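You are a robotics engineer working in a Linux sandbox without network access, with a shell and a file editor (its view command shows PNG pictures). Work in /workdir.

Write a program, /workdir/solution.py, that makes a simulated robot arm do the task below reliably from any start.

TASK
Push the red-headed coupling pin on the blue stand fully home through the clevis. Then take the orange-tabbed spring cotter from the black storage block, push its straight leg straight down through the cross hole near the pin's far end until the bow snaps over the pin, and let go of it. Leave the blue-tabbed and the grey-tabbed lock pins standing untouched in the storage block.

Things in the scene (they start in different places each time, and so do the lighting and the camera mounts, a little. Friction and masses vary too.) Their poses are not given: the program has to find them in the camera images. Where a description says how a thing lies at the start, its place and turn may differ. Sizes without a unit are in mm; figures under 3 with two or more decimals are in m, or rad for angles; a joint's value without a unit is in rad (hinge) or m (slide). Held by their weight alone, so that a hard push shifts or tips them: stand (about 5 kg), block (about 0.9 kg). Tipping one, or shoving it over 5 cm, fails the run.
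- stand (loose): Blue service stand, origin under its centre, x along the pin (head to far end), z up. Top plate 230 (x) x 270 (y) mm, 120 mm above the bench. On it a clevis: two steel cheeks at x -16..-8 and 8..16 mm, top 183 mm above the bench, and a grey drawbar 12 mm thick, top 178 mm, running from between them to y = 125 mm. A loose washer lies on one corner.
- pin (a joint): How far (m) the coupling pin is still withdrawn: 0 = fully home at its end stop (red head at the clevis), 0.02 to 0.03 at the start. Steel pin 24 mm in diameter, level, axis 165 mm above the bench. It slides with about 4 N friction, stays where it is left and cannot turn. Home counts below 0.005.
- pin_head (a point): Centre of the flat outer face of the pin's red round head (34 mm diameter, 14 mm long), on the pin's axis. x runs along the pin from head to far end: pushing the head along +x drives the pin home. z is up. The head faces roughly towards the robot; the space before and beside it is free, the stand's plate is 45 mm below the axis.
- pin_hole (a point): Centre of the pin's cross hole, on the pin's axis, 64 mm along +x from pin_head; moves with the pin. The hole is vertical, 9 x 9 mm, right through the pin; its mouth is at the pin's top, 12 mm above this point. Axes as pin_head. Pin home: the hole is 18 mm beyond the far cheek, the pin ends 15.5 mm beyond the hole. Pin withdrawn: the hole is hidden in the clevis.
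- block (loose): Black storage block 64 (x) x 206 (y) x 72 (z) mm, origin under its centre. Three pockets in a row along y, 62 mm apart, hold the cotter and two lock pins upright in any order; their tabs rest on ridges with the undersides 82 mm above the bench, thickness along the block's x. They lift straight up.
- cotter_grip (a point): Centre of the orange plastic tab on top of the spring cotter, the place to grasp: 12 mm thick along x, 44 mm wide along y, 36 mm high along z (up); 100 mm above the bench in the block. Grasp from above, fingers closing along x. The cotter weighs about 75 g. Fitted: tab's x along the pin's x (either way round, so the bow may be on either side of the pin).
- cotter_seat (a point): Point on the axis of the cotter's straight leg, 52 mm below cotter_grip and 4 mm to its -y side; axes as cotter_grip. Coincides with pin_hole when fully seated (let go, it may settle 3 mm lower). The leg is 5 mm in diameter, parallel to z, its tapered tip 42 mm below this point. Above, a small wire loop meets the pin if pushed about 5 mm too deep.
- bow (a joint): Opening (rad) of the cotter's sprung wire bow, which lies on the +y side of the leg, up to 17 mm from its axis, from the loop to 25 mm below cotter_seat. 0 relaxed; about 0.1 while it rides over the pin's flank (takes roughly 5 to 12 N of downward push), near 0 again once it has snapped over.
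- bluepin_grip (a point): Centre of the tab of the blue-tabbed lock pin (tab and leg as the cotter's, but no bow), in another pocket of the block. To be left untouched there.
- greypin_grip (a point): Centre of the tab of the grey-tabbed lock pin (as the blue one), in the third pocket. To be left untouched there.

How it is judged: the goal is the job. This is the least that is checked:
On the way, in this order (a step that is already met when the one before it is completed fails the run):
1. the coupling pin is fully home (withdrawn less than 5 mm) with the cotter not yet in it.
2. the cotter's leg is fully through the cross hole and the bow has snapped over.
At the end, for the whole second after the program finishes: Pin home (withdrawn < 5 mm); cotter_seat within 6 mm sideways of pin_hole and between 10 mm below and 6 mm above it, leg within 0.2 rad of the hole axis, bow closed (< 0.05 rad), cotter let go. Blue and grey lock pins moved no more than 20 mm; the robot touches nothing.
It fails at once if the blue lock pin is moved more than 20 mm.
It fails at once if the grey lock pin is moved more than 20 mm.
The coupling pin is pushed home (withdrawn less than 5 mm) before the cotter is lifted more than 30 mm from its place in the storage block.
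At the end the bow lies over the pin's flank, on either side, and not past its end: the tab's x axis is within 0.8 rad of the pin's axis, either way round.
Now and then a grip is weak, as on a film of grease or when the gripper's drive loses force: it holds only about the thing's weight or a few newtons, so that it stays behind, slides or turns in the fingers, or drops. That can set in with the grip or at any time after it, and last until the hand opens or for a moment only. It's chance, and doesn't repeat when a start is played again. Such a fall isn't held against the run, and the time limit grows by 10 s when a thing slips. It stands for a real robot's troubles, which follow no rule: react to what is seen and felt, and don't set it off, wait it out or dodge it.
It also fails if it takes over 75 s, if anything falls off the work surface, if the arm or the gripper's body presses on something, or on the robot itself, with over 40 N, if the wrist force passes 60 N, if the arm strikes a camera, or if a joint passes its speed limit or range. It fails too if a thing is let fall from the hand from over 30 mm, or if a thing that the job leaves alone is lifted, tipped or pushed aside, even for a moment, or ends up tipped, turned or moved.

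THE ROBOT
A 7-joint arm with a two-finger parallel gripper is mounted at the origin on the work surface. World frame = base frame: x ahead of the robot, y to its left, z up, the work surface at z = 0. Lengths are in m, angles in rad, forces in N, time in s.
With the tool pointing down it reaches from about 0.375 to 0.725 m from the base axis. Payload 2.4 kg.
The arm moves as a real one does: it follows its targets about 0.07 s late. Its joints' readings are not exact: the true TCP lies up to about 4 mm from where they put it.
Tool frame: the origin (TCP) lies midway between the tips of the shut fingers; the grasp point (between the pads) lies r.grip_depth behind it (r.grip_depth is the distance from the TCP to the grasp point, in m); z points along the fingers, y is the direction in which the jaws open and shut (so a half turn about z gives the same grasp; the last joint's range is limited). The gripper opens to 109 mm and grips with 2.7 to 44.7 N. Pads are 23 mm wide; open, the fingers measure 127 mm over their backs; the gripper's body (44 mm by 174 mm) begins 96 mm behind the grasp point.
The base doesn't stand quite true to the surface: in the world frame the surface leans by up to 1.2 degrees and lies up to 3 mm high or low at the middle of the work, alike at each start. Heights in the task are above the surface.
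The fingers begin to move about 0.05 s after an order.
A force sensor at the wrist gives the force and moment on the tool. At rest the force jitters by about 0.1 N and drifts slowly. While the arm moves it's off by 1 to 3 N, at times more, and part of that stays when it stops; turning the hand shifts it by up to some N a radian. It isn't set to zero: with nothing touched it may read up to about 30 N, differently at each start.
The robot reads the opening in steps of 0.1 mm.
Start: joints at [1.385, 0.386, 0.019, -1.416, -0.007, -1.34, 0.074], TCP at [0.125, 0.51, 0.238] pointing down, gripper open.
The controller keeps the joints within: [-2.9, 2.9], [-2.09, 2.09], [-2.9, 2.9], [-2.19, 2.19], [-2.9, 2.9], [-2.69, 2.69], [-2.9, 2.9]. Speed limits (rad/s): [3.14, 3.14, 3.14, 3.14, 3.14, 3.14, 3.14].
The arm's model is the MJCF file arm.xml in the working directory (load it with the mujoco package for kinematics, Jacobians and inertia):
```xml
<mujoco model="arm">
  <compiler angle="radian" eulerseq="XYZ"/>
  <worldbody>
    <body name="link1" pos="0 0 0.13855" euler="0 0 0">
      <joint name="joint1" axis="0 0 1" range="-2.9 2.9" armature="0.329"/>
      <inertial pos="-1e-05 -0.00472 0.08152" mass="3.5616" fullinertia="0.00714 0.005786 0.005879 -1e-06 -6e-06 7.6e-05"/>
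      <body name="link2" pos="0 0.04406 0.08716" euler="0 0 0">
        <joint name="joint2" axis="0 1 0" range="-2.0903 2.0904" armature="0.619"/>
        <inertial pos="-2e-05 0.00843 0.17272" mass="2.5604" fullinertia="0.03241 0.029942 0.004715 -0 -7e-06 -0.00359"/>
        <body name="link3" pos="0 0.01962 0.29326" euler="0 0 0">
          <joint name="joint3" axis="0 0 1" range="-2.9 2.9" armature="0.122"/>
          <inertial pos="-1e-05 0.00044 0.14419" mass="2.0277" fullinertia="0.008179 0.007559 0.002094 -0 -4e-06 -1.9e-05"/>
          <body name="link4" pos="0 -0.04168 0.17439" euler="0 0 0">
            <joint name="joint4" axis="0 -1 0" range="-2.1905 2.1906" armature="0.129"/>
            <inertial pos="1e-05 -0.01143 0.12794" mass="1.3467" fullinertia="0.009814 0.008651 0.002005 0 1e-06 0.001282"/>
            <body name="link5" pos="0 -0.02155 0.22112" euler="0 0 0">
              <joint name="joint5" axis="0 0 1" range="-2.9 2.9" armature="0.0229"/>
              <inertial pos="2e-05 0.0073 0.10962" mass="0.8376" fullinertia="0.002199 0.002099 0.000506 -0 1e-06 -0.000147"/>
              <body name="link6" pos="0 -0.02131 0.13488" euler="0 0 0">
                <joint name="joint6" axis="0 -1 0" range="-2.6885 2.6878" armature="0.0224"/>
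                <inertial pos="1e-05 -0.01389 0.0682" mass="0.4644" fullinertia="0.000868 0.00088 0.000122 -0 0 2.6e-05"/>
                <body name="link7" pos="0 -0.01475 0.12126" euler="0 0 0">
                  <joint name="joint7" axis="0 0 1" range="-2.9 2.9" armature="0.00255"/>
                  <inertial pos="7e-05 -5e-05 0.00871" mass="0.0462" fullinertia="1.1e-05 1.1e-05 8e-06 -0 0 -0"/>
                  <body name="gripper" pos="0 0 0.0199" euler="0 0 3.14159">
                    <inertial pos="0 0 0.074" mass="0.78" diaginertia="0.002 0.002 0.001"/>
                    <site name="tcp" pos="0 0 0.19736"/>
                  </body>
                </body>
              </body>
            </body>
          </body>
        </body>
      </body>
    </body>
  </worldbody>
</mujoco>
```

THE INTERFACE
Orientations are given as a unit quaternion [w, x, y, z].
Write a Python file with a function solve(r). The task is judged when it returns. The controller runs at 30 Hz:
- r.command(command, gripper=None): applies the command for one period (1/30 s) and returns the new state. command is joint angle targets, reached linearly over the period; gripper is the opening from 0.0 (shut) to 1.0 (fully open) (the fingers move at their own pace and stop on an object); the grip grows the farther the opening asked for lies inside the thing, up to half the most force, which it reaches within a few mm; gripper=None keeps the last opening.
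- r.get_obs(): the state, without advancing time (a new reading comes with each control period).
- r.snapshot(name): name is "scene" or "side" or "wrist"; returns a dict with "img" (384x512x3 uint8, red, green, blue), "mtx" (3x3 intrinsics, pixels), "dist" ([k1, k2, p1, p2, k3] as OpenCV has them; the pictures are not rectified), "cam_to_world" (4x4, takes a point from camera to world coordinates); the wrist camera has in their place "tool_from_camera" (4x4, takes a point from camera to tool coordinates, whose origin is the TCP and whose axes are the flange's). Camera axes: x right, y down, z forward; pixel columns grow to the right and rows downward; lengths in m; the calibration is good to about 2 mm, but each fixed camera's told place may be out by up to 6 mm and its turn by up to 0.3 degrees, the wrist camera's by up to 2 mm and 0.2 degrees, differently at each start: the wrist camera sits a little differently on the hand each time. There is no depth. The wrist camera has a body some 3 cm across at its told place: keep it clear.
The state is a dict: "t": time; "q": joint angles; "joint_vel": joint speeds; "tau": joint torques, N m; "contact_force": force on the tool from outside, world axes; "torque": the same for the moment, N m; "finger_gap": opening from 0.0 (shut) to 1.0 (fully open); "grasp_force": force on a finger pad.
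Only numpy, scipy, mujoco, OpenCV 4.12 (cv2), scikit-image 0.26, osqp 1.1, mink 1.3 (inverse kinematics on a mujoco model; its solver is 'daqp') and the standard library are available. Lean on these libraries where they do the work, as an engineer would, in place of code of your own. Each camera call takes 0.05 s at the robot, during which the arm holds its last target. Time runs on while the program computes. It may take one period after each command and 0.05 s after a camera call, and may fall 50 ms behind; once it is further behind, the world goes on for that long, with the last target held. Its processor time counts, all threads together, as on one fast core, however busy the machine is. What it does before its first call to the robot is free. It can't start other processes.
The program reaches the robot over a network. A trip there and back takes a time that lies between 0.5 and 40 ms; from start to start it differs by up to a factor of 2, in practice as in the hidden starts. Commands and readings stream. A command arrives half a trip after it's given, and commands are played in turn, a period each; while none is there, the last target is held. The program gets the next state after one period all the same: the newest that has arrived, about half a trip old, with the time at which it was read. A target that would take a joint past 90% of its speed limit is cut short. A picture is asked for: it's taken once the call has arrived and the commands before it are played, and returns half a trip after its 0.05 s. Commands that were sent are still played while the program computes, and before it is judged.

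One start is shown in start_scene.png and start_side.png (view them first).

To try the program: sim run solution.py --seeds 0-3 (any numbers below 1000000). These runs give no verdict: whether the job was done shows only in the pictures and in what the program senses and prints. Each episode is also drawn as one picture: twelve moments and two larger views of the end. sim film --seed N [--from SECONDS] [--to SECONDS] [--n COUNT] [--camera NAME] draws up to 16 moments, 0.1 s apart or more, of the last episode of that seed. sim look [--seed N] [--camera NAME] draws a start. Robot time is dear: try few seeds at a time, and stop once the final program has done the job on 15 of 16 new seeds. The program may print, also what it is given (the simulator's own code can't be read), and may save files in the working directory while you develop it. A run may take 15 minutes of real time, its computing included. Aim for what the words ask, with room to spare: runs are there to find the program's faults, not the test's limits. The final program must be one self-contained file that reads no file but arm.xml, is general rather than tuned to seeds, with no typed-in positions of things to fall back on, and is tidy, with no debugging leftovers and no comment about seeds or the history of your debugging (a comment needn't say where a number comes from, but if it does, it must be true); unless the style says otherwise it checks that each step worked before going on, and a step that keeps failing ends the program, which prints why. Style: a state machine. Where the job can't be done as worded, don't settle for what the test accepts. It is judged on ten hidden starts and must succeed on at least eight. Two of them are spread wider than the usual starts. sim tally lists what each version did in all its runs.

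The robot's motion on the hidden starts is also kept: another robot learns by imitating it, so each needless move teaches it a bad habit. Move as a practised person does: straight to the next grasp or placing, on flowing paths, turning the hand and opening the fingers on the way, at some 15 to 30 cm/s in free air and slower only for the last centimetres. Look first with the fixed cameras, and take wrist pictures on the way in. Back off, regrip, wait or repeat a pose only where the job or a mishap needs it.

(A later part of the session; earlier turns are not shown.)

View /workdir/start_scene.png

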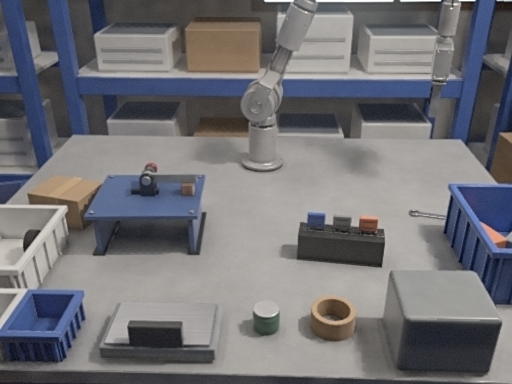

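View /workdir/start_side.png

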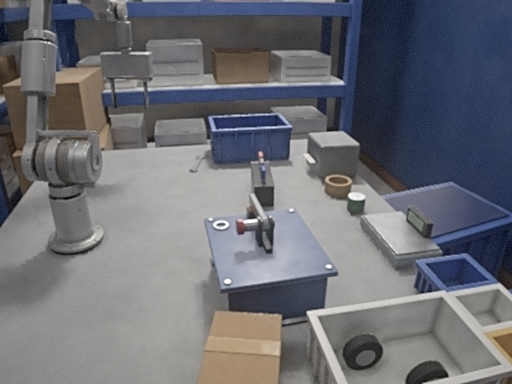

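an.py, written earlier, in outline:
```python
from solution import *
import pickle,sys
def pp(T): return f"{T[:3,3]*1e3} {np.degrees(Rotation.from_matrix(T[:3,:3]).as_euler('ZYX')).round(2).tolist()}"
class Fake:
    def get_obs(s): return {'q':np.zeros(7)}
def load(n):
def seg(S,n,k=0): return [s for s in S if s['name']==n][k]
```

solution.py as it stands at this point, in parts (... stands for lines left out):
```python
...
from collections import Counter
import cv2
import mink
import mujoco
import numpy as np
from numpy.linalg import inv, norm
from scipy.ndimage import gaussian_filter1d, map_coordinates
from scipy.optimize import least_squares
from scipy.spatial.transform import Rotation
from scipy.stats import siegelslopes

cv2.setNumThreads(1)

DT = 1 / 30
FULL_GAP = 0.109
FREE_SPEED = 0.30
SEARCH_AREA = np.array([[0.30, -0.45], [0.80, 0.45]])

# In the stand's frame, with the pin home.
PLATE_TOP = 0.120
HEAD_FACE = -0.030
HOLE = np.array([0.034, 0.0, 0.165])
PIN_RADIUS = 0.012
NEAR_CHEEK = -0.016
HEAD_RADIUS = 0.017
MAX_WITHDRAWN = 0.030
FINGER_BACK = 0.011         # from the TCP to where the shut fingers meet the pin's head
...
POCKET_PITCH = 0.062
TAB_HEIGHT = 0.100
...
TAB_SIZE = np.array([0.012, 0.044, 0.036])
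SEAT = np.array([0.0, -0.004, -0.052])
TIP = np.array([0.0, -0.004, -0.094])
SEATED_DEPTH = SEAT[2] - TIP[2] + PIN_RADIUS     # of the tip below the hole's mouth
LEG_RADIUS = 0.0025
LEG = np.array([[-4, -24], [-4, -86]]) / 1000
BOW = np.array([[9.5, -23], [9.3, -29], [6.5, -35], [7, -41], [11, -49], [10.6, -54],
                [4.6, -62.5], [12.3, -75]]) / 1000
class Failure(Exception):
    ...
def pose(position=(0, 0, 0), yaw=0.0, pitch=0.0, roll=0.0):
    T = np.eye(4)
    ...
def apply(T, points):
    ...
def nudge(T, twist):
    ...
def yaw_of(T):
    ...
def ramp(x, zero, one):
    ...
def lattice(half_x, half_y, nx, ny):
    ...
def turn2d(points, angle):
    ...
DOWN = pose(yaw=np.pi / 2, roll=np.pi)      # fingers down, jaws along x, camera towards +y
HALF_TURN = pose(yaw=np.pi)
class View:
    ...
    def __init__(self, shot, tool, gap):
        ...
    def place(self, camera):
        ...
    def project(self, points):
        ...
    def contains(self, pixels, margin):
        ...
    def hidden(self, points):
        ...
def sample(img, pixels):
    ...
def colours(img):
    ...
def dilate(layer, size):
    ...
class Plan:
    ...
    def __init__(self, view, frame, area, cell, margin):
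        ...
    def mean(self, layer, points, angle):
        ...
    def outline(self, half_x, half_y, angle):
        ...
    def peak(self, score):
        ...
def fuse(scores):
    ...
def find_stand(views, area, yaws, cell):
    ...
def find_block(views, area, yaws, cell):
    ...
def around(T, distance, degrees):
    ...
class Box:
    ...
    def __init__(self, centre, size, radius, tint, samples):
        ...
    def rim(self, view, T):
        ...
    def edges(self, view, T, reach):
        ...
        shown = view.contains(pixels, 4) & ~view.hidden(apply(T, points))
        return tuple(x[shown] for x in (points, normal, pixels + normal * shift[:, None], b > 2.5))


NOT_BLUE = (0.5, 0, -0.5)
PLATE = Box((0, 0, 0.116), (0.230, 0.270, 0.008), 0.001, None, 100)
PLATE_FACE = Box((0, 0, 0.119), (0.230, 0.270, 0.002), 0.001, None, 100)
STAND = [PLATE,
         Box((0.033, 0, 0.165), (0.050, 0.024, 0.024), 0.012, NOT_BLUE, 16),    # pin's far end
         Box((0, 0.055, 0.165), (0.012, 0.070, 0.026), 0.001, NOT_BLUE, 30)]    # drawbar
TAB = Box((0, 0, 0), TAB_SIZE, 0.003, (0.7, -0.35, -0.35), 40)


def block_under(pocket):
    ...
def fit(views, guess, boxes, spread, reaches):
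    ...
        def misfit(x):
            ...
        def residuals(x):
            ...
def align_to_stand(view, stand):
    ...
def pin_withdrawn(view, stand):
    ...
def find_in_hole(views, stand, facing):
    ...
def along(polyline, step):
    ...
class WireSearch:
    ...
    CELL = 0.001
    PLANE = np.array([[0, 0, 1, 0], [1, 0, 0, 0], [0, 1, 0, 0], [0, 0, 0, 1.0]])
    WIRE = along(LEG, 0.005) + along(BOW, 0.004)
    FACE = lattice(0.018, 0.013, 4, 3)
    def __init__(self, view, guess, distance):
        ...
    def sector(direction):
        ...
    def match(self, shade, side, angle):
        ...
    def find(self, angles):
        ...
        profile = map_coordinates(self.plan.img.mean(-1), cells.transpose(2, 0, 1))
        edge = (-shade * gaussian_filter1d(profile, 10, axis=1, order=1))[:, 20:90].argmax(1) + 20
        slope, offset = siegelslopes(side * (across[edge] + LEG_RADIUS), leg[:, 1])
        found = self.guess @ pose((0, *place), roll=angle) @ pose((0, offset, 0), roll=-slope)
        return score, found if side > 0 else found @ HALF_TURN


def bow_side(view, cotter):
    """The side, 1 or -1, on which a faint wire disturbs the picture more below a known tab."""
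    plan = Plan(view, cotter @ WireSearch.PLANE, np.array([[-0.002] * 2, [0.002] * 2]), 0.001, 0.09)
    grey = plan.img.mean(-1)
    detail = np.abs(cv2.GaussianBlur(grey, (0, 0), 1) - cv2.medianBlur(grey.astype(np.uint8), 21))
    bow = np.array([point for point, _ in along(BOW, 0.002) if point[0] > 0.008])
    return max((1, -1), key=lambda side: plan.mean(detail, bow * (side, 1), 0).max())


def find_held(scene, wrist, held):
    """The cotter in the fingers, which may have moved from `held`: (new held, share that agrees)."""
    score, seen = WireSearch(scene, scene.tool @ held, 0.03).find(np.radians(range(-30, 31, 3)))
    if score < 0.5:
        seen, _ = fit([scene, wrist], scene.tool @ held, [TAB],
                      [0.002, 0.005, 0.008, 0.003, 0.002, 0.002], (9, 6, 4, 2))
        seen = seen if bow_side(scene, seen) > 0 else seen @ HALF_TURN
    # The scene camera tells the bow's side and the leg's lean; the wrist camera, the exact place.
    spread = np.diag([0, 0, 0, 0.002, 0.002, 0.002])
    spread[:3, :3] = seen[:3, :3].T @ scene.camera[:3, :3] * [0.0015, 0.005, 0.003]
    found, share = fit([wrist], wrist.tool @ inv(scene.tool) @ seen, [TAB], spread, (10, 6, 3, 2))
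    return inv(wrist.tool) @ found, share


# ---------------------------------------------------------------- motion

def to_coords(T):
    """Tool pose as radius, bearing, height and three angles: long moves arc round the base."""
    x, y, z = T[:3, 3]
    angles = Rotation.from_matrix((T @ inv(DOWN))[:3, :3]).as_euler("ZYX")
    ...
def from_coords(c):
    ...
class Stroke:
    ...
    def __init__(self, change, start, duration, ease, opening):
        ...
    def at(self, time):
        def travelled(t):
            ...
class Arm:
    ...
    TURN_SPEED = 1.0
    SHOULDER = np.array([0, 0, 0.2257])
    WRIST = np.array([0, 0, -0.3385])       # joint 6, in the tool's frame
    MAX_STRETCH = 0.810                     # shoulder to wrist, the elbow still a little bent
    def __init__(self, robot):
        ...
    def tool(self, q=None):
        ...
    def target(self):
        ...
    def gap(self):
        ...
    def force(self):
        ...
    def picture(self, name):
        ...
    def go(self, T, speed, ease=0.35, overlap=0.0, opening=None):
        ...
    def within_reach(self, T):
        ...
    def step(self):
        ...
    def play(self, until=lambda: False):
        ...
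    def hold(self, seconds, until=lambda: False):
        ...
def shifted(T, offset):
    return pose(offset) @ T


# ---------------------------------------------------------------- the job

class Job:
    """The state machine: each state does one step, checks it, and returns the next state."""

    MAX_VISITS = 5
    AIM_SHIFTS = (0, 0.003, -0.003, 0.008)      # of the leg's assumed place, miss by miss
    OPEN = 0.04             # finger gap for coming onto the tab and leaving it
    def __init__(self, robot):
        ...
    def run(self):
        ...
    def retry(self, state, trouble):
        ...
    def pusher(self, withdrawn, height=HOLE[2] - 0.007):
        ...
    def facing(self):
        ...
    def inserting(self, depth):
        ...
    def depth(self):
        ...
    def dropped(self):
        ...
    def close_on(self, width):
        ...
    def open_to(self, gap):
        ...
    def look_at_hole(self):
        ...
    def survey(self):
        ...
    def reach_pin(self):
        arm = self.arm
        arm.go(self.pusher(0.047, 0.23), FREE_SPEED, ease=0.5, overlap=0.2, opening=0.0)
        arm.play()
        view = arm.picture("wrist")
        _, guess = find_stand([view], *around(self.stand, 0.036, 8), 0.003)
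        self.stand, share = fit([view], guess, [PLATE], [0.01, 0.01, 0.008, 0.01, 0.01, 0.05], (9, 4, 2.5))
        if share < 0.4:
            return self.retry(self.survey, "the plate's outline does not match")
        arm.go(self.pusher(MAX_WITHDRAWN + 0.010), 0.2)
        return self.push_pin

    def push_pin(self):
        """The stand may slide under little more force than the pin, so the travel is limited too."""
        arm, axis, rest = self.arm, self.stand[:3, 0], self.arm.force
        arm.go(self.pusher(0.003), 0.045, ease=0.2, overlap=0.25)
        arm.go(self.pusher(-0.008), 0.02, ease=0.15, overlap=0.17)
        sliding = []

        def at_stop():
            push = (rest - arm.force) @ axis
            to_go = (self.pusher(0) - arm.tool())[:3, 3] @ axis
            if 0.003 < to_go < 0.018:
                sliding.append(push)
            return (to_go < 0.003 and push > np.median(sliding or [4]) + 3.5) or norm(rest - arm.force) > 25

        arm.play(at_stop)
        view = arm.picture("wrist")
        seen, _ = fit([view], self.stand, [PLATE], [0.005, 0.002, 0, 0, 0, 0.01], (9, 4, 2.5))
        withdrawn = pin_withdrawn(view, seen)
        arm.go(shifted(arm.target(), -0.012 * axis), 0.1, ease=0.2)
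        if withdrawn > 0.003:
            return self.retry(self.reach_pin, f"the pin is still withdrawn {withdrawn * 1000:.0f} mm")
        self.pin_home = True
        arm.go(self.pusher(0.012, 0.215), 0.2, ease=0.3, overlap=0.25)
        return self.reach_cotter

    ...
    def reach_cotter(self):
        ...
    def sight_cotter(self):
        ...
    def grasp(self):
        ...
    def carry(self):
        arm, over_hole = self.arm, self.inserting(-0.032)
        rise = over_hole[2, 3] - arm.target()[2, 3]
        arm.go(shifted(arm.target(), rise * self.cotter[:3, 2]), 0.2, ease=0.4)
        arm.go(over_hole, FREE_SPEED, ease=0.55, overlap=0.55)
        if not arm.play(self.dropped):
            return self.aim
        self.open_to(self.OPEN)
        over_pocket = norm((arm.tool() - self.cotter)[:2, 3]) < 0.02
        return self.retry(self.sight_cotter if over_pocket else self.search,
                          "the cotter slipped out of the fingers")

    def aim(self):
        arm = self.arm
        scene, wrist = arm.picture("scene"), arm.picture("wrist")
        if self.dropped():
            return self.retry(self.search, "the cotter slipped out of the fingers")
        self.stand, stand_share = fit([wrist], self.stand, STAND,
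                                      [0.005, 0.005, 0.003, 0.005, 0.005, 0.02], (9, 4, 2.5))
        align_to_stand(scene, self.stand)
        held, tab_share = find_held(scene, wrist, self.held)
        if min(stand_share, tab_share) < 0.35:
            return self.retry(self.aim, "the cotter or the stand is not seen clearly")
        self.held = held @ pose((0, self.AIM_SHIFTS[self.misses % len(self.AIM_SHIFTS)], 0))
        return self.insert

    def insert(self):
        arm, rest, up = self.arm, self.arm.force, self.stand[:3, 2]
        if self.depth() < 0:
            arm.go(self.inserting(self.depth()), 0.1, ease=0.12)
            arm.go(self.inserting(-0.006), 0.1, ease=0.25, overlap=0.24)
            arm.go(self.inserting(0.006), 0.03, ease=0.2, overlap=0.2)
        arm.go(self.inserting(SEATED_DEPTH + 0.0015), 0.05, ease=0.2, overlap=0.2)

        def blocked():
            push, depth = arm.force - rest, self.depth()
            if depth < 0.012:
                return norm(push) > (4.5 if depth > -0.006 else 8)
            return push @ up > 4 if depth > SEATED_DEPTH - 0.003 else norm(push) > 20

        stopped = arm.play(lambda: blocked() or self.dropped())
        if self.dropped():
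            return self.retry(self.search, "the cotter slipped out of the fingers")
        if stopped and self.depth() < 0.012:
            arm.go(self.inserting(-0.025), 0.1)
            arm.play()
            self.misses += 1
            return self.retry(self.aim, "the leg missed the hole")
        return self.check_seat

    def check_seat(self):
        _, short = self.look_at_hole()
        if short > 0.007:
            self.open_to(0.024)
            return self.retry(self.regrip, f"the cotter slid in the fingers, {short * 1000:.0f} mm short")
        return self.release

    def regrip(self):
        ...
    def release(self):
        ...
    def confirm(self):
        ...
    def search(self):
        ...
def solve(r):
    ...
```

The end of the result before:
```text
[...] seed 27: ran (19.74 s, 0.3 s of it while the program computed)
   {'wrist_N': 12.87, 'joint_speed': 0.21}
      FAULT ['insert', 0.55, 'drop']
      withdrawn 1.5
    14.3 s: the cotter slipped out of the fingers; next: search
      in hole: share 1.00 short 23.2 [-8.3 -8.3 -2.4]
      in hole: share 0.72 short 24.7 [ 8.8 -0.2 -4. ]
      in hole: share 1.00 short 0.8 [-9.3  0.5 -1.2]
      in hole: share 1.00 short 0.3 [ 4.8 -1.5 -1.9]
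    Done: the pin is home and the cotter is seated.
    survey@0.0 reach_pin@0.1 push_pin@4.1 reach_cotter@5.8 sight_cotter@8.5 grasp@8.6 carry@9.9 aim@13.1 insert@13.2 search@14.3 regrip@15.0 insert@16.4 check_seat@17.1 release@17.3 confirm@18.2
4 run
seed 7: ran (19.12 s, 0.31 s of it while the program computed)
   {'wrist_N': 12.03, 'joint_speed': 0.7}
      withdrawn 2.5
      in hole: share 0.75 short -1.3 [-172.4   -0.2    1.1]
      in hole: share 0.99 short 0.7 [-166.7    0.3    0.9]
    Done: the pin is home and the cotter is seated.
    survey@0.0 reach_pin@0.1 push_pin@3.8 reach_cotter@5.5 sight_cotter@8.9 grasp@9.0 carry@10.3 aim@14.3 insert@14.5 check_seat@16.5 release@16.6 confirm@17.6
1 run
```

```bash
cd /workdir; python an.py e22 e25 f7; cat > t12.py <<'E'
from an import *
for n in 'e22','e24','d5':
    c=seg(load(n),'carry'); print([(round(g*109),round(o['grasp_force'],1)) for o,q,g in c['obs'][:14]])
S=load('e22'); s=seg(S,'aim'); sc,w=s['views']['scene'],s['views']['wrist']; st=seg(S,'insert')['v']['stand']; h0=s['v']['held']; align_to_stand(sc,st)
W=WireSearch(sc,sc.tool@h0,.03); an=np.radians(range(-30,31,3)); print(W.find(an)[0],pp(inv(W.guess)@W.find(an)[1]),[round(max(W.match(sh,sd,x)[0] for x in an),2) for sh in(1,-1) for sd in(1,-1)])
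print([round(o['grasp_force']) for o,q,g in seg(S,'carry',1)['obs']])
c=seg(S,'check_seat')['views']
cv2.imwrite('pics/v1.png',np.hstack([crop(sc,sc.project(apply(W.guess,[0,0,-.05])),6,size=(500,600)),crop(w,w.project(apply(W.guess,[0,0,0])),3,size=(400,600)),crop(c['scene'],sc.project(apply(st,HOLE)),6,size=(500,600)),crop(c['wrist'],c['wrist'].project(apply(st,HOLE)),3,size=(400,600))])[...,::-1])
E
python t12.py
```

View /workdir/pics/v.png

View /workdir/pics/v1.png

```text
e22 stand [ 607.  -144.1    7. ] [13.98, -0.81, -0.25] moved [-3.3  0.3  2.7] [0.45, 0.87, 0.04] held change [ 0.2 -0.8 -1.1] [179.99, -0.05, 0.02]
e25 stand [503.5  65.9   4.8] [-5.86, -0.62, 0.05] moved [-0.3 -0.9  0.5] [0.07, -0.33, 0.09] held change [-1.4 -3.4 -4.2] [-0.01, 0.02, 1.5]
f7 stand [ 649.8 -150.1    8.4] [0.9, -0.59, -0.35] moved [ 0.7  0.1 -1.2] [0.18, -1.12, -0.04] held change [0.1 0.1 1.5] [180.0, -0.01, -0.4]
[(0, 22.3), (0, 22.3), (0, 22.3), (0, 22.3), (0, 12.6), (0, 4.5), (0, 3.2), (0, 3.0), (0, 2.9), (0, 2.9), (0, 2.9), (0, 2.9), (0, 0.0), (40, 0.0)]
[(0, 22.2), (0, 22.2), (0, 22.2), (0, 22.2), (0, 22.2), (0, 16.8), (0, 6.4), (0, 4.8), (0, 4.5), (0, 4.4), (0, 4.4), (0, 0.4), (0, 0.0), (40, 0.0)]
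[(0, 22.3), (0, 22.3), (0, 22.3), (0, 22.3), (0, 16.8), (0, 5.3), (0, 2.3), (0, 1.8), (0, 1.7), (0, 1.7), (0, 1.7), (0, 1.7), (0, 0.0), (0, 0.0)]
0.483987033367157 [-0.  -1.1  2. ] [-0.0, 0.0, -0.56] [0.48, 0.37, 0.34, 0.3]
[22, 22, 22, 22, 22, 22, 22, 22, 22, 22, 22, 22, 22, 22, 22, 22, 22, 22, 22, 22, 22, 22, 22, 22, 22, 22, 22, 22, 22, 22, 22, 22, 22, 22, 22, 22, 22, 22, 22, 22, 22, 22, 22, 22, 22, 22, 22, 22, 22, 22, 22, 22, 22, 22, 22, 22, 22, 22, 22, 22, 22, 22, 22, 22, 22, 22, 22, 22, 22, 22, 22, 22, 22, 22, 22, 22, 22, 22, 22, 22, 22, 22, 22, 22, 22, 22]
```

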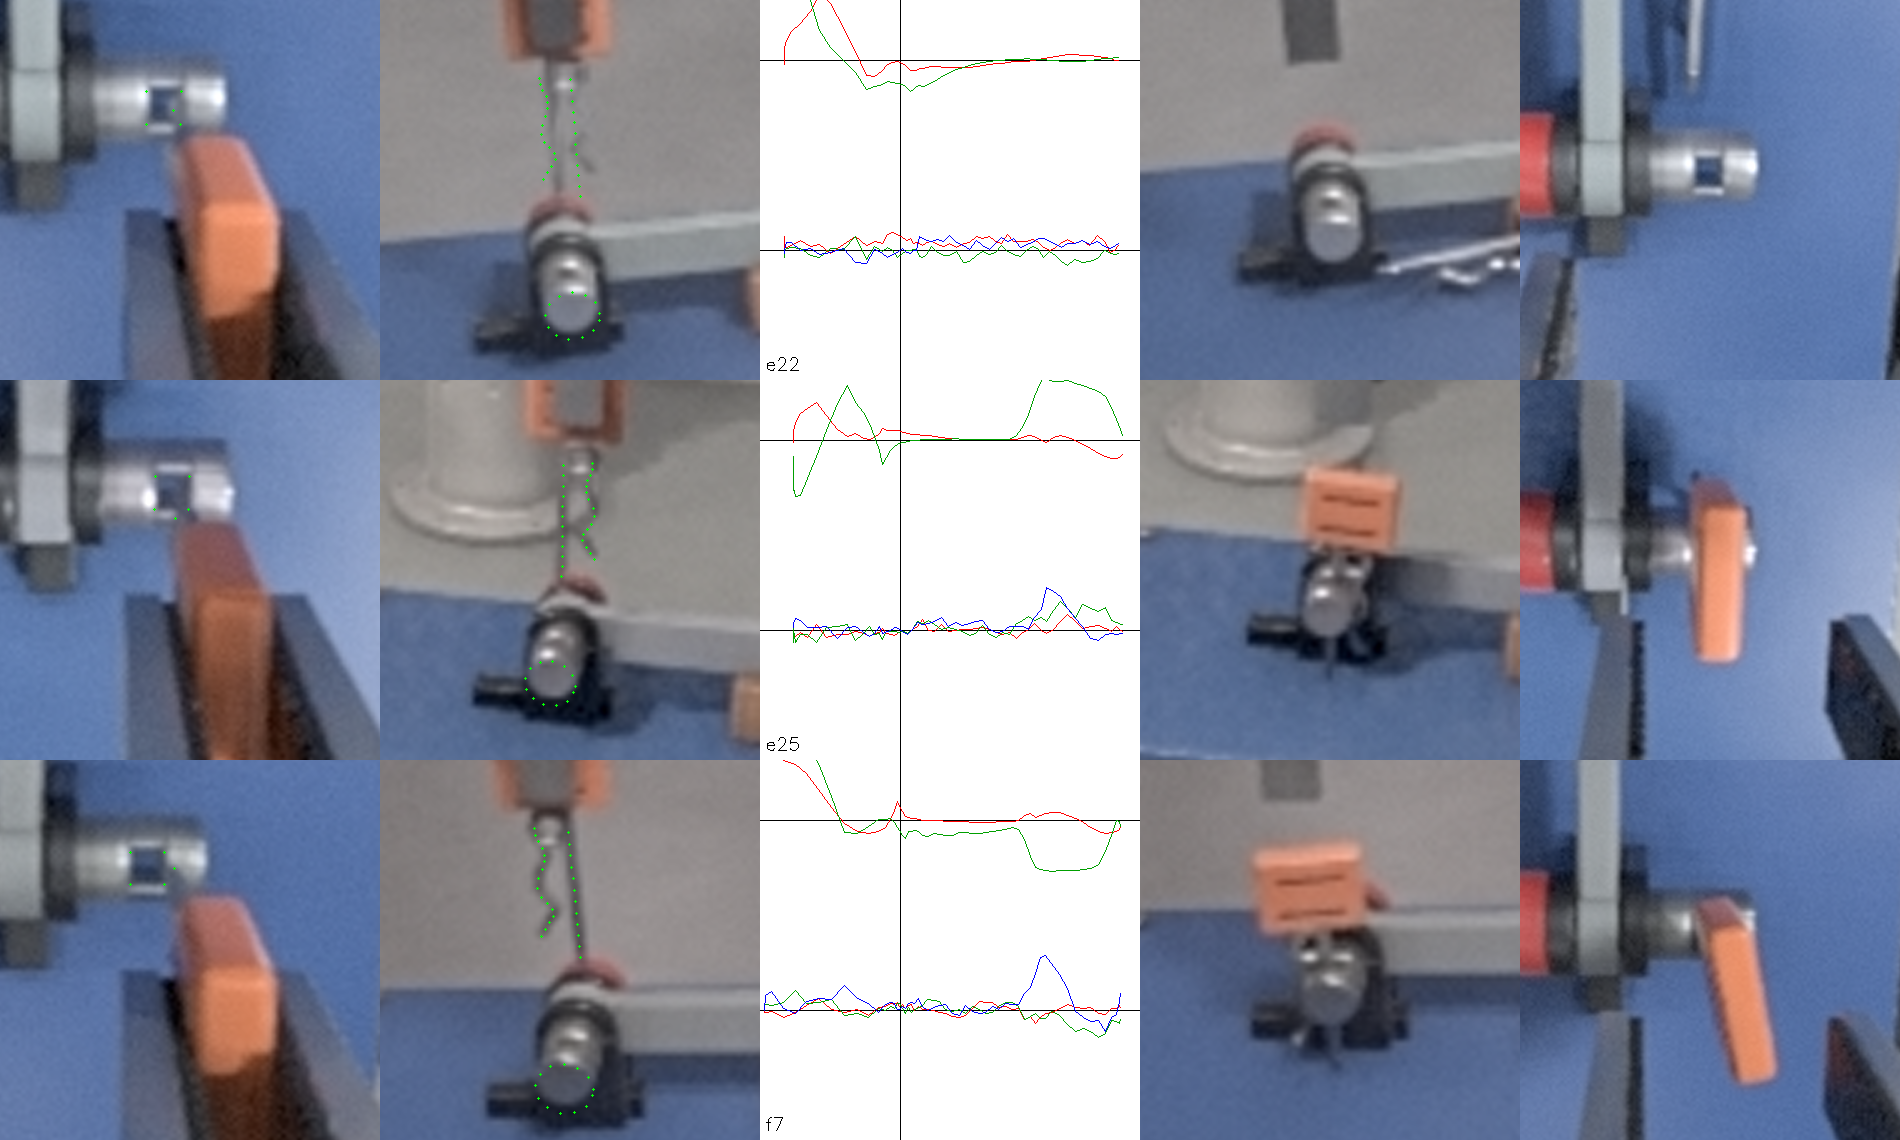

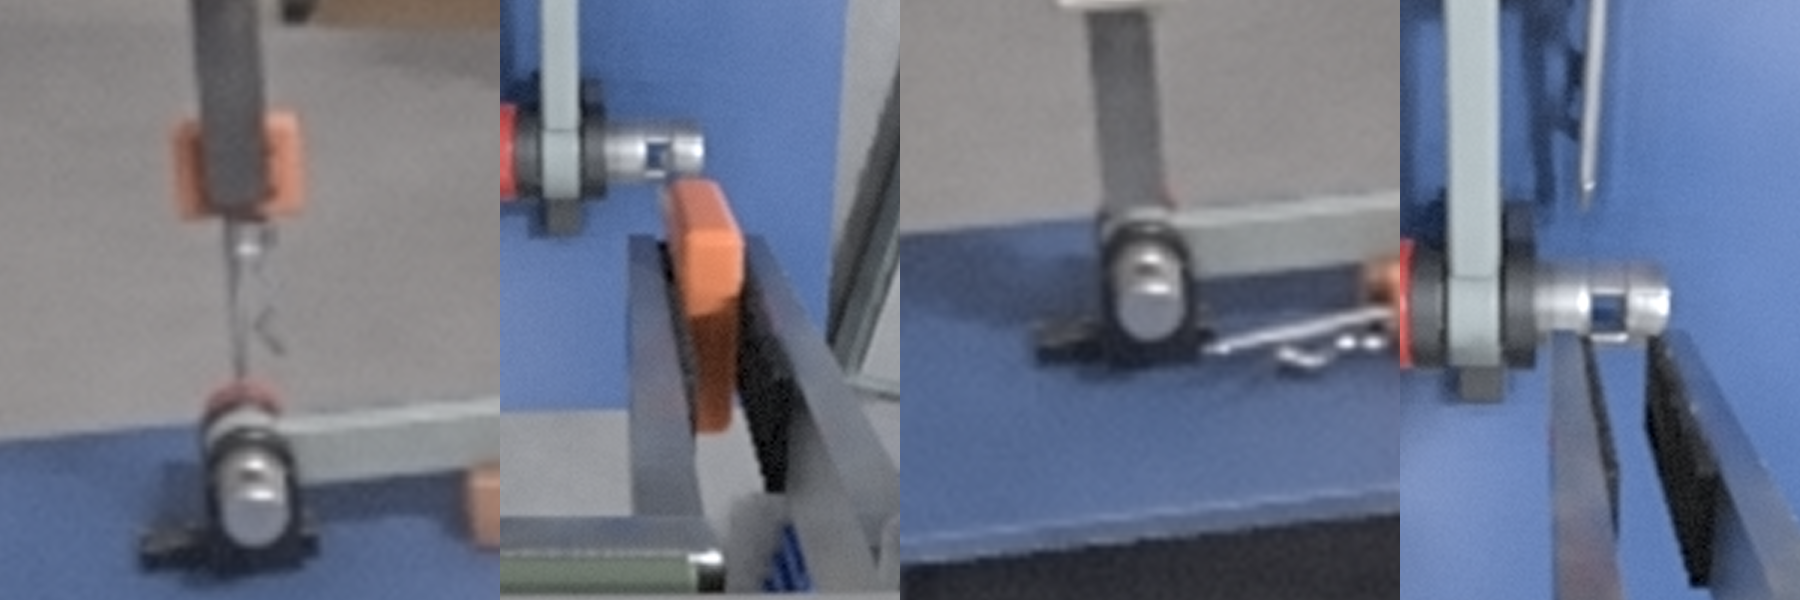

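```bash
cd /workdir; cat > t13.py <<'E'
from an import *
ims=[]
for n in 'r0 r3 r7 r9 r10 s5 s12 v20 v21 v22 v23 v24 v27 e22 e24 e25 e27 f7'.split():
    S=load(n); s=seg(S,'aim'); sc,w=s['views']['scene'],s['views']['wrist']; st=s['v']['stand']; h0=s['v']['held']
    st,q=fit([w],st,STAND,[0.005, 0.005, 0.003, 0.005, 0.005, 0.02], (9, 4, 2.5)); align_to_stand(sc,st)
    G=sc.tool@h0; an=np.radians(range(-30,31,3)); W=WireSearch(sc,G,.03); glob=[max(W.match(sh,sd,x)[0] for x in an for sh in(1,-1)) for sd in(1,-1)]
    a,_=fit([sc,w],G,[TAB],[0.002, 0.005, 0.008, 0.003, 0.002, 0.002], (9, 6, 4, 2))
    b,_=fit([sc],a,[TAB],[0,.003,.003,0,0,0],(4,2))
    W=WireSearch(sc,b,.002); loc=[max(W.match(sh,sd,x)[0] for x in (-.02,0,.02) for sh in(1,-1)) for sd in(1,-1)]
    P=W.plan; g=P.img.mean(-1); e=np.abs(cv2.GaussianBlur(g,(0,0),1)-cv2.medianBlur(g.astype(np.uint8),21))
    sm=cv2.GaussianBlur(g,(0,0),1.2); gx=np.abs(cv2.Sobel(sm,-1,0,1))
    pts=np.array([p for p,_ in W.WIRE if -.076<p[1]<-.027]); en=[P.mean(np.sqrt(e),pts*(k,1),0).max() for k in(1,-1)]
    zone=lattice(.002,.022,3,20)+(.0125,-.052); z=[P.mean(gx,zone*(k,1),0)[2,2] for k in(1,-1)]
    print(n,'global %.2f %.2f'%tuple(glob),'local %.2f %.2f'%tuple(loc),'energy %.2f %.2f'%tuple(en),'zone %.1f %.1f'%tuple(z),(inv(a)@b)[:3,3]*1e3)
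    ims.append(cv2.resize(np.rot90(np.clip((P.img-P.img[60:140,10:70].mean())*3+128,0,255))[75:195,73:125].astype(np.uint8),None,fx=4,fy=4))
cv2.imwrite('pics/v.png',np.vstack([np.hstack(ims[:9]),np.hstack(ims[9:])])[...,::-1])
E
python t13.py
```

View /workdir/pics/v.png

```text
r0 global 0.79 0.56 local 0.79 0.46 energy 6.80 4.81 zone 55.8 8.7 [ 0.   0.5 -0.1]
r3 global 0.69 0.50 local 0.69 0.45 energy 5.00 4.27 zone 22.9 12.9 [0.  0.4 0.2]
r7 global 0.67 0.47 local 0.67 0.37 energy 4.79 3.20 zone 32.8 3.0 [-0.  -0.1  2.8]
r9 global 0.59 0.44 local 0.58 0.35 energy 4.20 3.36 zone 21.4 9.0 [-0.   0.1  0.2]
r10 global 0.78 0.59 local 0.73 0.56 energy 5.65 5.70 zone 26.5 58.8 [ 0.  -0.4  2.8]
s5 global 0.72 0.48 local 0.71 0.41 energy 4.73 3.58 zone 35.8 7.0 [0.  0.2 0.6]
s12 global 0.67 0.50 local 0.67 0.37 energy 4.80 3.24 zone 37.8 6.0 [-0.  -0.1  0.1]
v20 global 0.78 0.63 local 0.78 0.49 energy 6.39 5.09 zone 56.8 15.0 [-0.  -0.5  1.4]
v21 global 0.74 0.55 local 0.75 0.54 energy 5.55 5.10 zone 26.6 28.8 [ 0.   0.7 -0. ]
v22 global 0.62 0.45 local 0.61 0.38 energy 4.27 3.36 zone 20.2 6.1 [ 0.  -0.6  3.4]
v23 global 0.74 0.53 local 0.75 0.40 energy 5.45 3.87 zone 34.2 4.4 [ 0.  -0.3  0.9]
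v24 global 0.36 0.33 local 0.29 0.25 energy 2.60 2.34 zone 11.9 10.2 [0. 3. 0.]
v27 global 0.27 0.28 local 0.27 0.21 energy 3.18 2.07 zone 12.5 2.8 [-0.   1.2 -0. ]
e22 global 0.48 0.37 local 0.49 0.33 energy 3.14 2.76 zone 9.4 6.7 [ 0.  -0.5  3.2]
e24 global 0.39 0.37 local 0.37 0.29 energy 3.02 2.73 zone 17.4 12.0 [-0.   3.  -0.1]
e25 global 0.57 0.42 local 0.57 0.26 energy 3.61 3.27 zone 24.6 13.2 [ 0.  -0.4  1.5]
e27 global 0.29 0.28 local 0.28 0.23 energy 3.16 2.13 zone 12.2 3.0 [-0.   1.1 -0. ]
f7 global 0.52 0.73 local 0.50 0.73 energy 4.75 5.19 zone 19.7 24.0 [ 0.  -0.5  4.3]
```

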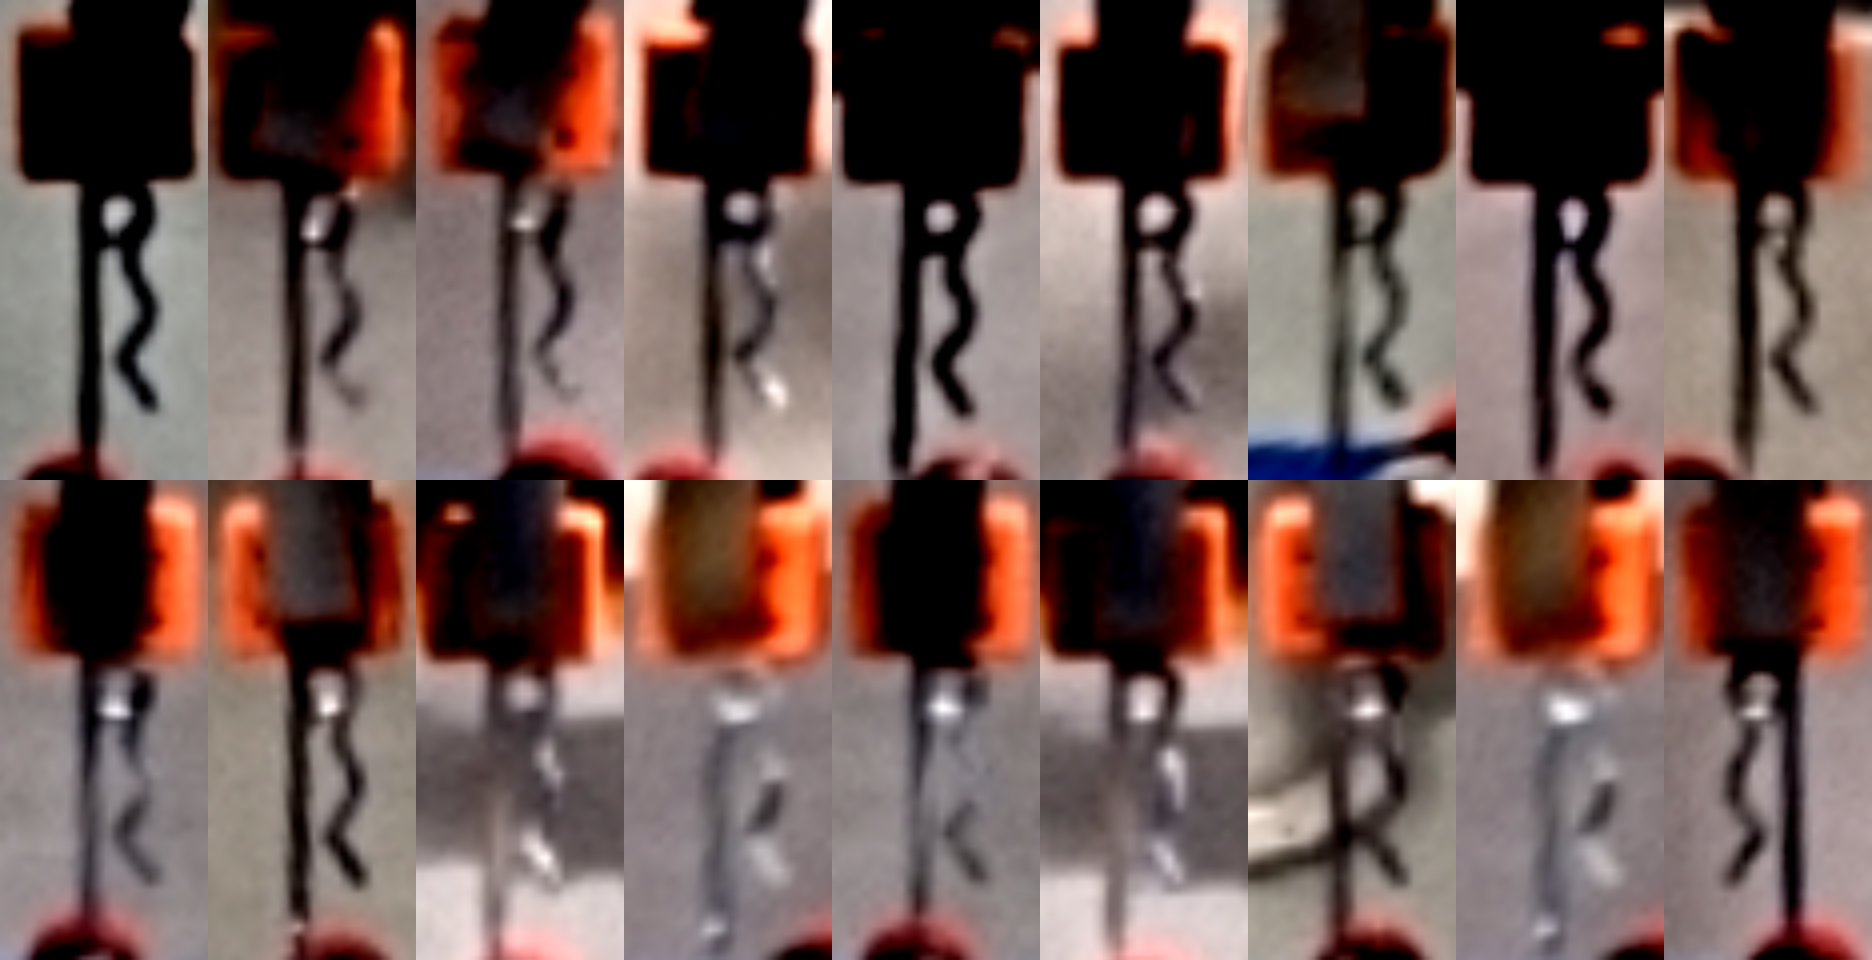

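```bash
cd /workdir; python - <<'E'
s=open('solution.py').read()
def sub(a,b,new):
    global s
    i=s.index(a); j=s.index(b,i); s=s[:i]+new+s[j:]
def rep(a,b):
    global s
    assert a in s,a
    s=s.replace(a,b)
sub("def bow_side","    # The scene camera tells",'''def find_held(scene, wrist, held):
    """The cotter in the fingers, which may have moved from `held`.

    Returns the new `held`, the share of the tab's rim that agrees, and whether the wire was clear.
    """
    score, seen = WireSearch(scene, scene.tool @ held, 0.03).find(np.radians(range(-30, 31, 3)))
    clear = score > 0.5
    if not clear:
        # Grey on grey: go by the tab, and ask the wire only which side its bow is on.
        seen, _ = fit([scene, wrist], scene.tool @ held, [TAB],
                      [0.002, 0.005, 0.008, 0.003, 0.002, 0.002], (9, 6, 4, 2))
        tab, _ = fit([scene], seen, [TAB], [0, 0.003, 0.003, 0, 0, 0], (4, 2))
        _, wire = WireSearch(scene, tab, 0.002).find([-0.02, 0, 0.02])
        seen = seen if wire[:3, 0] @ seen[:3, 0] > 0 else seen @ HALF_TURN
''')
rep("return inv(wrist.tool) @ found, share","return inv(wrist.tool) @ found, share, clear")
rep("held, tab_share = find_held","held, tab_share, clear = find_held")
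rep('''        self.held = held @ pose((0, self.AIM''','''        if not clear and self.misses % 2:
            held = held @ HALF_TURN
        self.held = held @ pose((0, self.AIM''')
rep("(0, 0.003, -0.003, 0.008)      #","(0, 0, 0.003, -0.003)      #")
sub("STAND = [PLATE,","TAB = Box",'''DRAWBAR = Box((0, 0.055, 0.165), (0.012, 0.070, 0.026), 0.001, NOT_BLUE, 30)
PIN_END = Box((0.033, 0, 0.165), (0.050, 0.024, 0.024), PIN_RADIUS, NOT_BLUE, 16)
''')
rep("self.stand, STAND,","self.stand, [PLATE, DRAWBAR, PIN_END],")
rep('''guess, [PLATE], [0.01, 0.01, 0.008, 0.01, 0.01, 0.05], (9, 4, 2.5))''','''guess, [PLATE, DRAWBAR],
                                [0.01, 0.01, 0.008, 0.007, 0.007, 0.05], (9, 4, 2.5))''')
rep("self.stand, [PLATE], [0.005, 0.002, 0, 0, 0, 0.01], (9, 4, 2.5))","self.stand, [DRAWBAR], [0.005, 0, 0, 0, 0, 0], (12, 5, 2.5))")
rep("0.1, ease=0.12)","0.1, ease=0.16)"); rep("ease=0.25, overlap=0.24)","ease=0.25, overlap=0.28)")
rep('''            arm.go(self.inserting(-0.025), 0.1)
            arm.play()
            self.misses += 1
            return self.retry(self.aim, "the leg missed the hole")''','''            return self.retry(self.back_out, "the leg missed the hole")''')
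rep('''    def check_seat(self):
        _, short = self.look_at_hole()
''','''    def back_out(self):
        self.misses += 1
        self.arm.go(self.inserting(-HOVER), 0.1)
        self.arm.play()
        return self.aim

    def check_seat(self):
        share, short = self.look_at_hole()
        if share < 0.5:
            return self.retry(self.back_out, "the cotter is not seen in the hole")
''')
rep("self.inserting(-0.032)","self.inserting(-HOVER)")
rep("SEARCH_AREA = np","HOVER = 0.032               # of the cotter's tip over the hole, where the aim is taken\nSEARCH_AREA = np")
open('solution.py','w').write(s)
E
cat > t14.py <<'E'
from an import *
for n in 's5 s6 s8 s12 d0 d1 d2 d3 d4 v20 v21 v22 v23 v24 v25 v26 v27 e22 e24 e25 e27 f7'.split():
    S=load(n); v=seg(S,'reach_pin')['views']['wrist']; _,g=find_stand([v],*around(seg(S,'reach_pin')['v']['stand'],.036,8),.003)
    st,q=fit([v],g,[PLATE,DRAWBAR],[0.01, 0.01, 0.008, 0.007, 0.007, 0.05], (9, 4, 2.5))
    v=seg(S,'push_pin')['views']['wrist']; seen,q2=fit([v],st,[DRAWBAR],[.005,0,0,0,0,0],(12,5,2.5)); o=''
    if any(s['name']=='aim' for s in S):
        s=seg(S,'aim'); sc,w=s['views']['scene'],s['views']['wrist']; h0=s['v']['held']
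        st2,q3=fit([w],st,[PLATE,DRAWBAR,PIN_END],[0.005, 0.005, 0.003, 0.005, 0.005, 0.02], (9, 4, 2.5)); align_to_stand(sc,st2)
        h,q4,c=find_held(sc,w,h0); o=f"{(apply(inv(st)@st2,HOLE)-HOLE)*1e3} {q3:.2f} {q4:.2f} {c} {(apply(inv(h0)@h,TIP)-TIP)*1e3}"
    print(n,'%.2f %.2f w %.1f'%(q,q2,pin_withdrawn(v,seen)*1e3),o)
for s in load('f7'):
    if s['obs']: print(s['name'],np.abs([o['joint_vel'] for o,_,_ in s['obs']]).max(0))
E
python t14.py
```

```text
s5 0.62 0.24 w -0.0 [-1.1  0.9 -0.3] 0.76 1.00 True [ 0.6 -0.6 -1. ]
s6 0.70 0.35 w 0.5 [-1.6 -0.1  0.2] 0.71 1.00 True [ 0.3 -1.6 -2.8]
s8 0.59 0.15 w -0.0 [-1.1  0.8 -1.6] 0.71 0.88 True [-0.8 -1.7 -1.8]
s12 0.72 0.27 w -0.0 [-0.6  0.3 -0.1] 0.68 0.97 True [-0.2 -1.9 -8.4]
d0 0.72 0.33 w 0.5 
d1 0.69 0.27 w 0.5 [-0.6  0.4 -1. ] 0.69 1.00 True [-0.9  0.4 -1.4]
d2 0.68 0.20 w -0.0 
d3 0.69 0.33 w 0.5 [-2.  -0.3  0.6] 0.78 0.00 False [ 0. -0. -0.]
d4 0.71 0.25 w 0.5 [-1.6 -0.7 -1.1] 0.70 0.85 True [-0.4 -2.  -1.3]
v20 0.65 0.20 w 0.5 [-1.6 -0.5 -0.2] 0.68 1.00 True [-0.1 -1.1 -1.5]
v21 0.61 0.29 w -0.0 [-0.4 -0.9  1. ] 0.76 0.97 True [ 0.4 -2.1 -2.4]
v22 0.66 0.33 w -0.0 [-1.6  0.6  1. ] 0.75 1.00 True [ 0.8 -1.2 -1.9]
v23 0.66 0.24 w -0.0 [-0.7 -0.9  0.4] 0.70 1.00 True [ 0.4 -1.6 -2.2]
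v24 0.70 0.22 w -0.5 [-1.3 -0.4  0.3] 0.75 1.00 False [-1.1 -0.2 -2.1]
v25 0.70 0.24 w -0.0 
v26 0.73 0.36 w 0.5 [-1.5 -0.1 -0.4] 0.72 1.00 True [-0.7 -1.7 -1.5]
v27 0.68 0.22 w 0.5 [-1.1 -0.4 -0.5] 0.75 1.00 False [ 1.4 -0.9 -2.9]
e22 0.66 0.33 w -0.0 [-1.7  0.6  0.9] 0.74 1.00 False [ 0.1 -0.9 -1.1]
e24 0.69 0.22 w -0.5 [-1.2 -0.3  0.3] 0.76 1.00 False [-1.3 -0.3 -0.3]
e25 0.70 0.24 w -0.0 [-1.1 -1.2  0.9] 0.75 0.78 True [-1.5 -1.1 -4.1]
e27 0.68 0.22 w 0.5 [-1.1 -0.4 -0.6] 0.75 1.00 False [ 1.4 -0.8 -2.7]
f7 0.66 0.35 w 0.5 [-1.7 -0.2  1.1] 0.77 0.91 True [0.1 8.5 1.7]
reach_pin [0.6 0.  0.1 0.  0.1 0.  0.7]
push_pin [0.  0.2 0.  0.2 0.  0.4 0. ]
reach_cotter [1.2 1.1 2.2 0.5 1.1 1.3 0.8]
grasp [0.1 0.2 0.3 0.4 0.1 0.4 0. ]
carry [1.  1.2 2.2 0.6 1.3 1.4 0.8]
insert [0.1 0.1 0.  0.5 0.1 0.4 0.1]
release [0.  0.1 0.  0.6 0.1 0.5 0. ]
```

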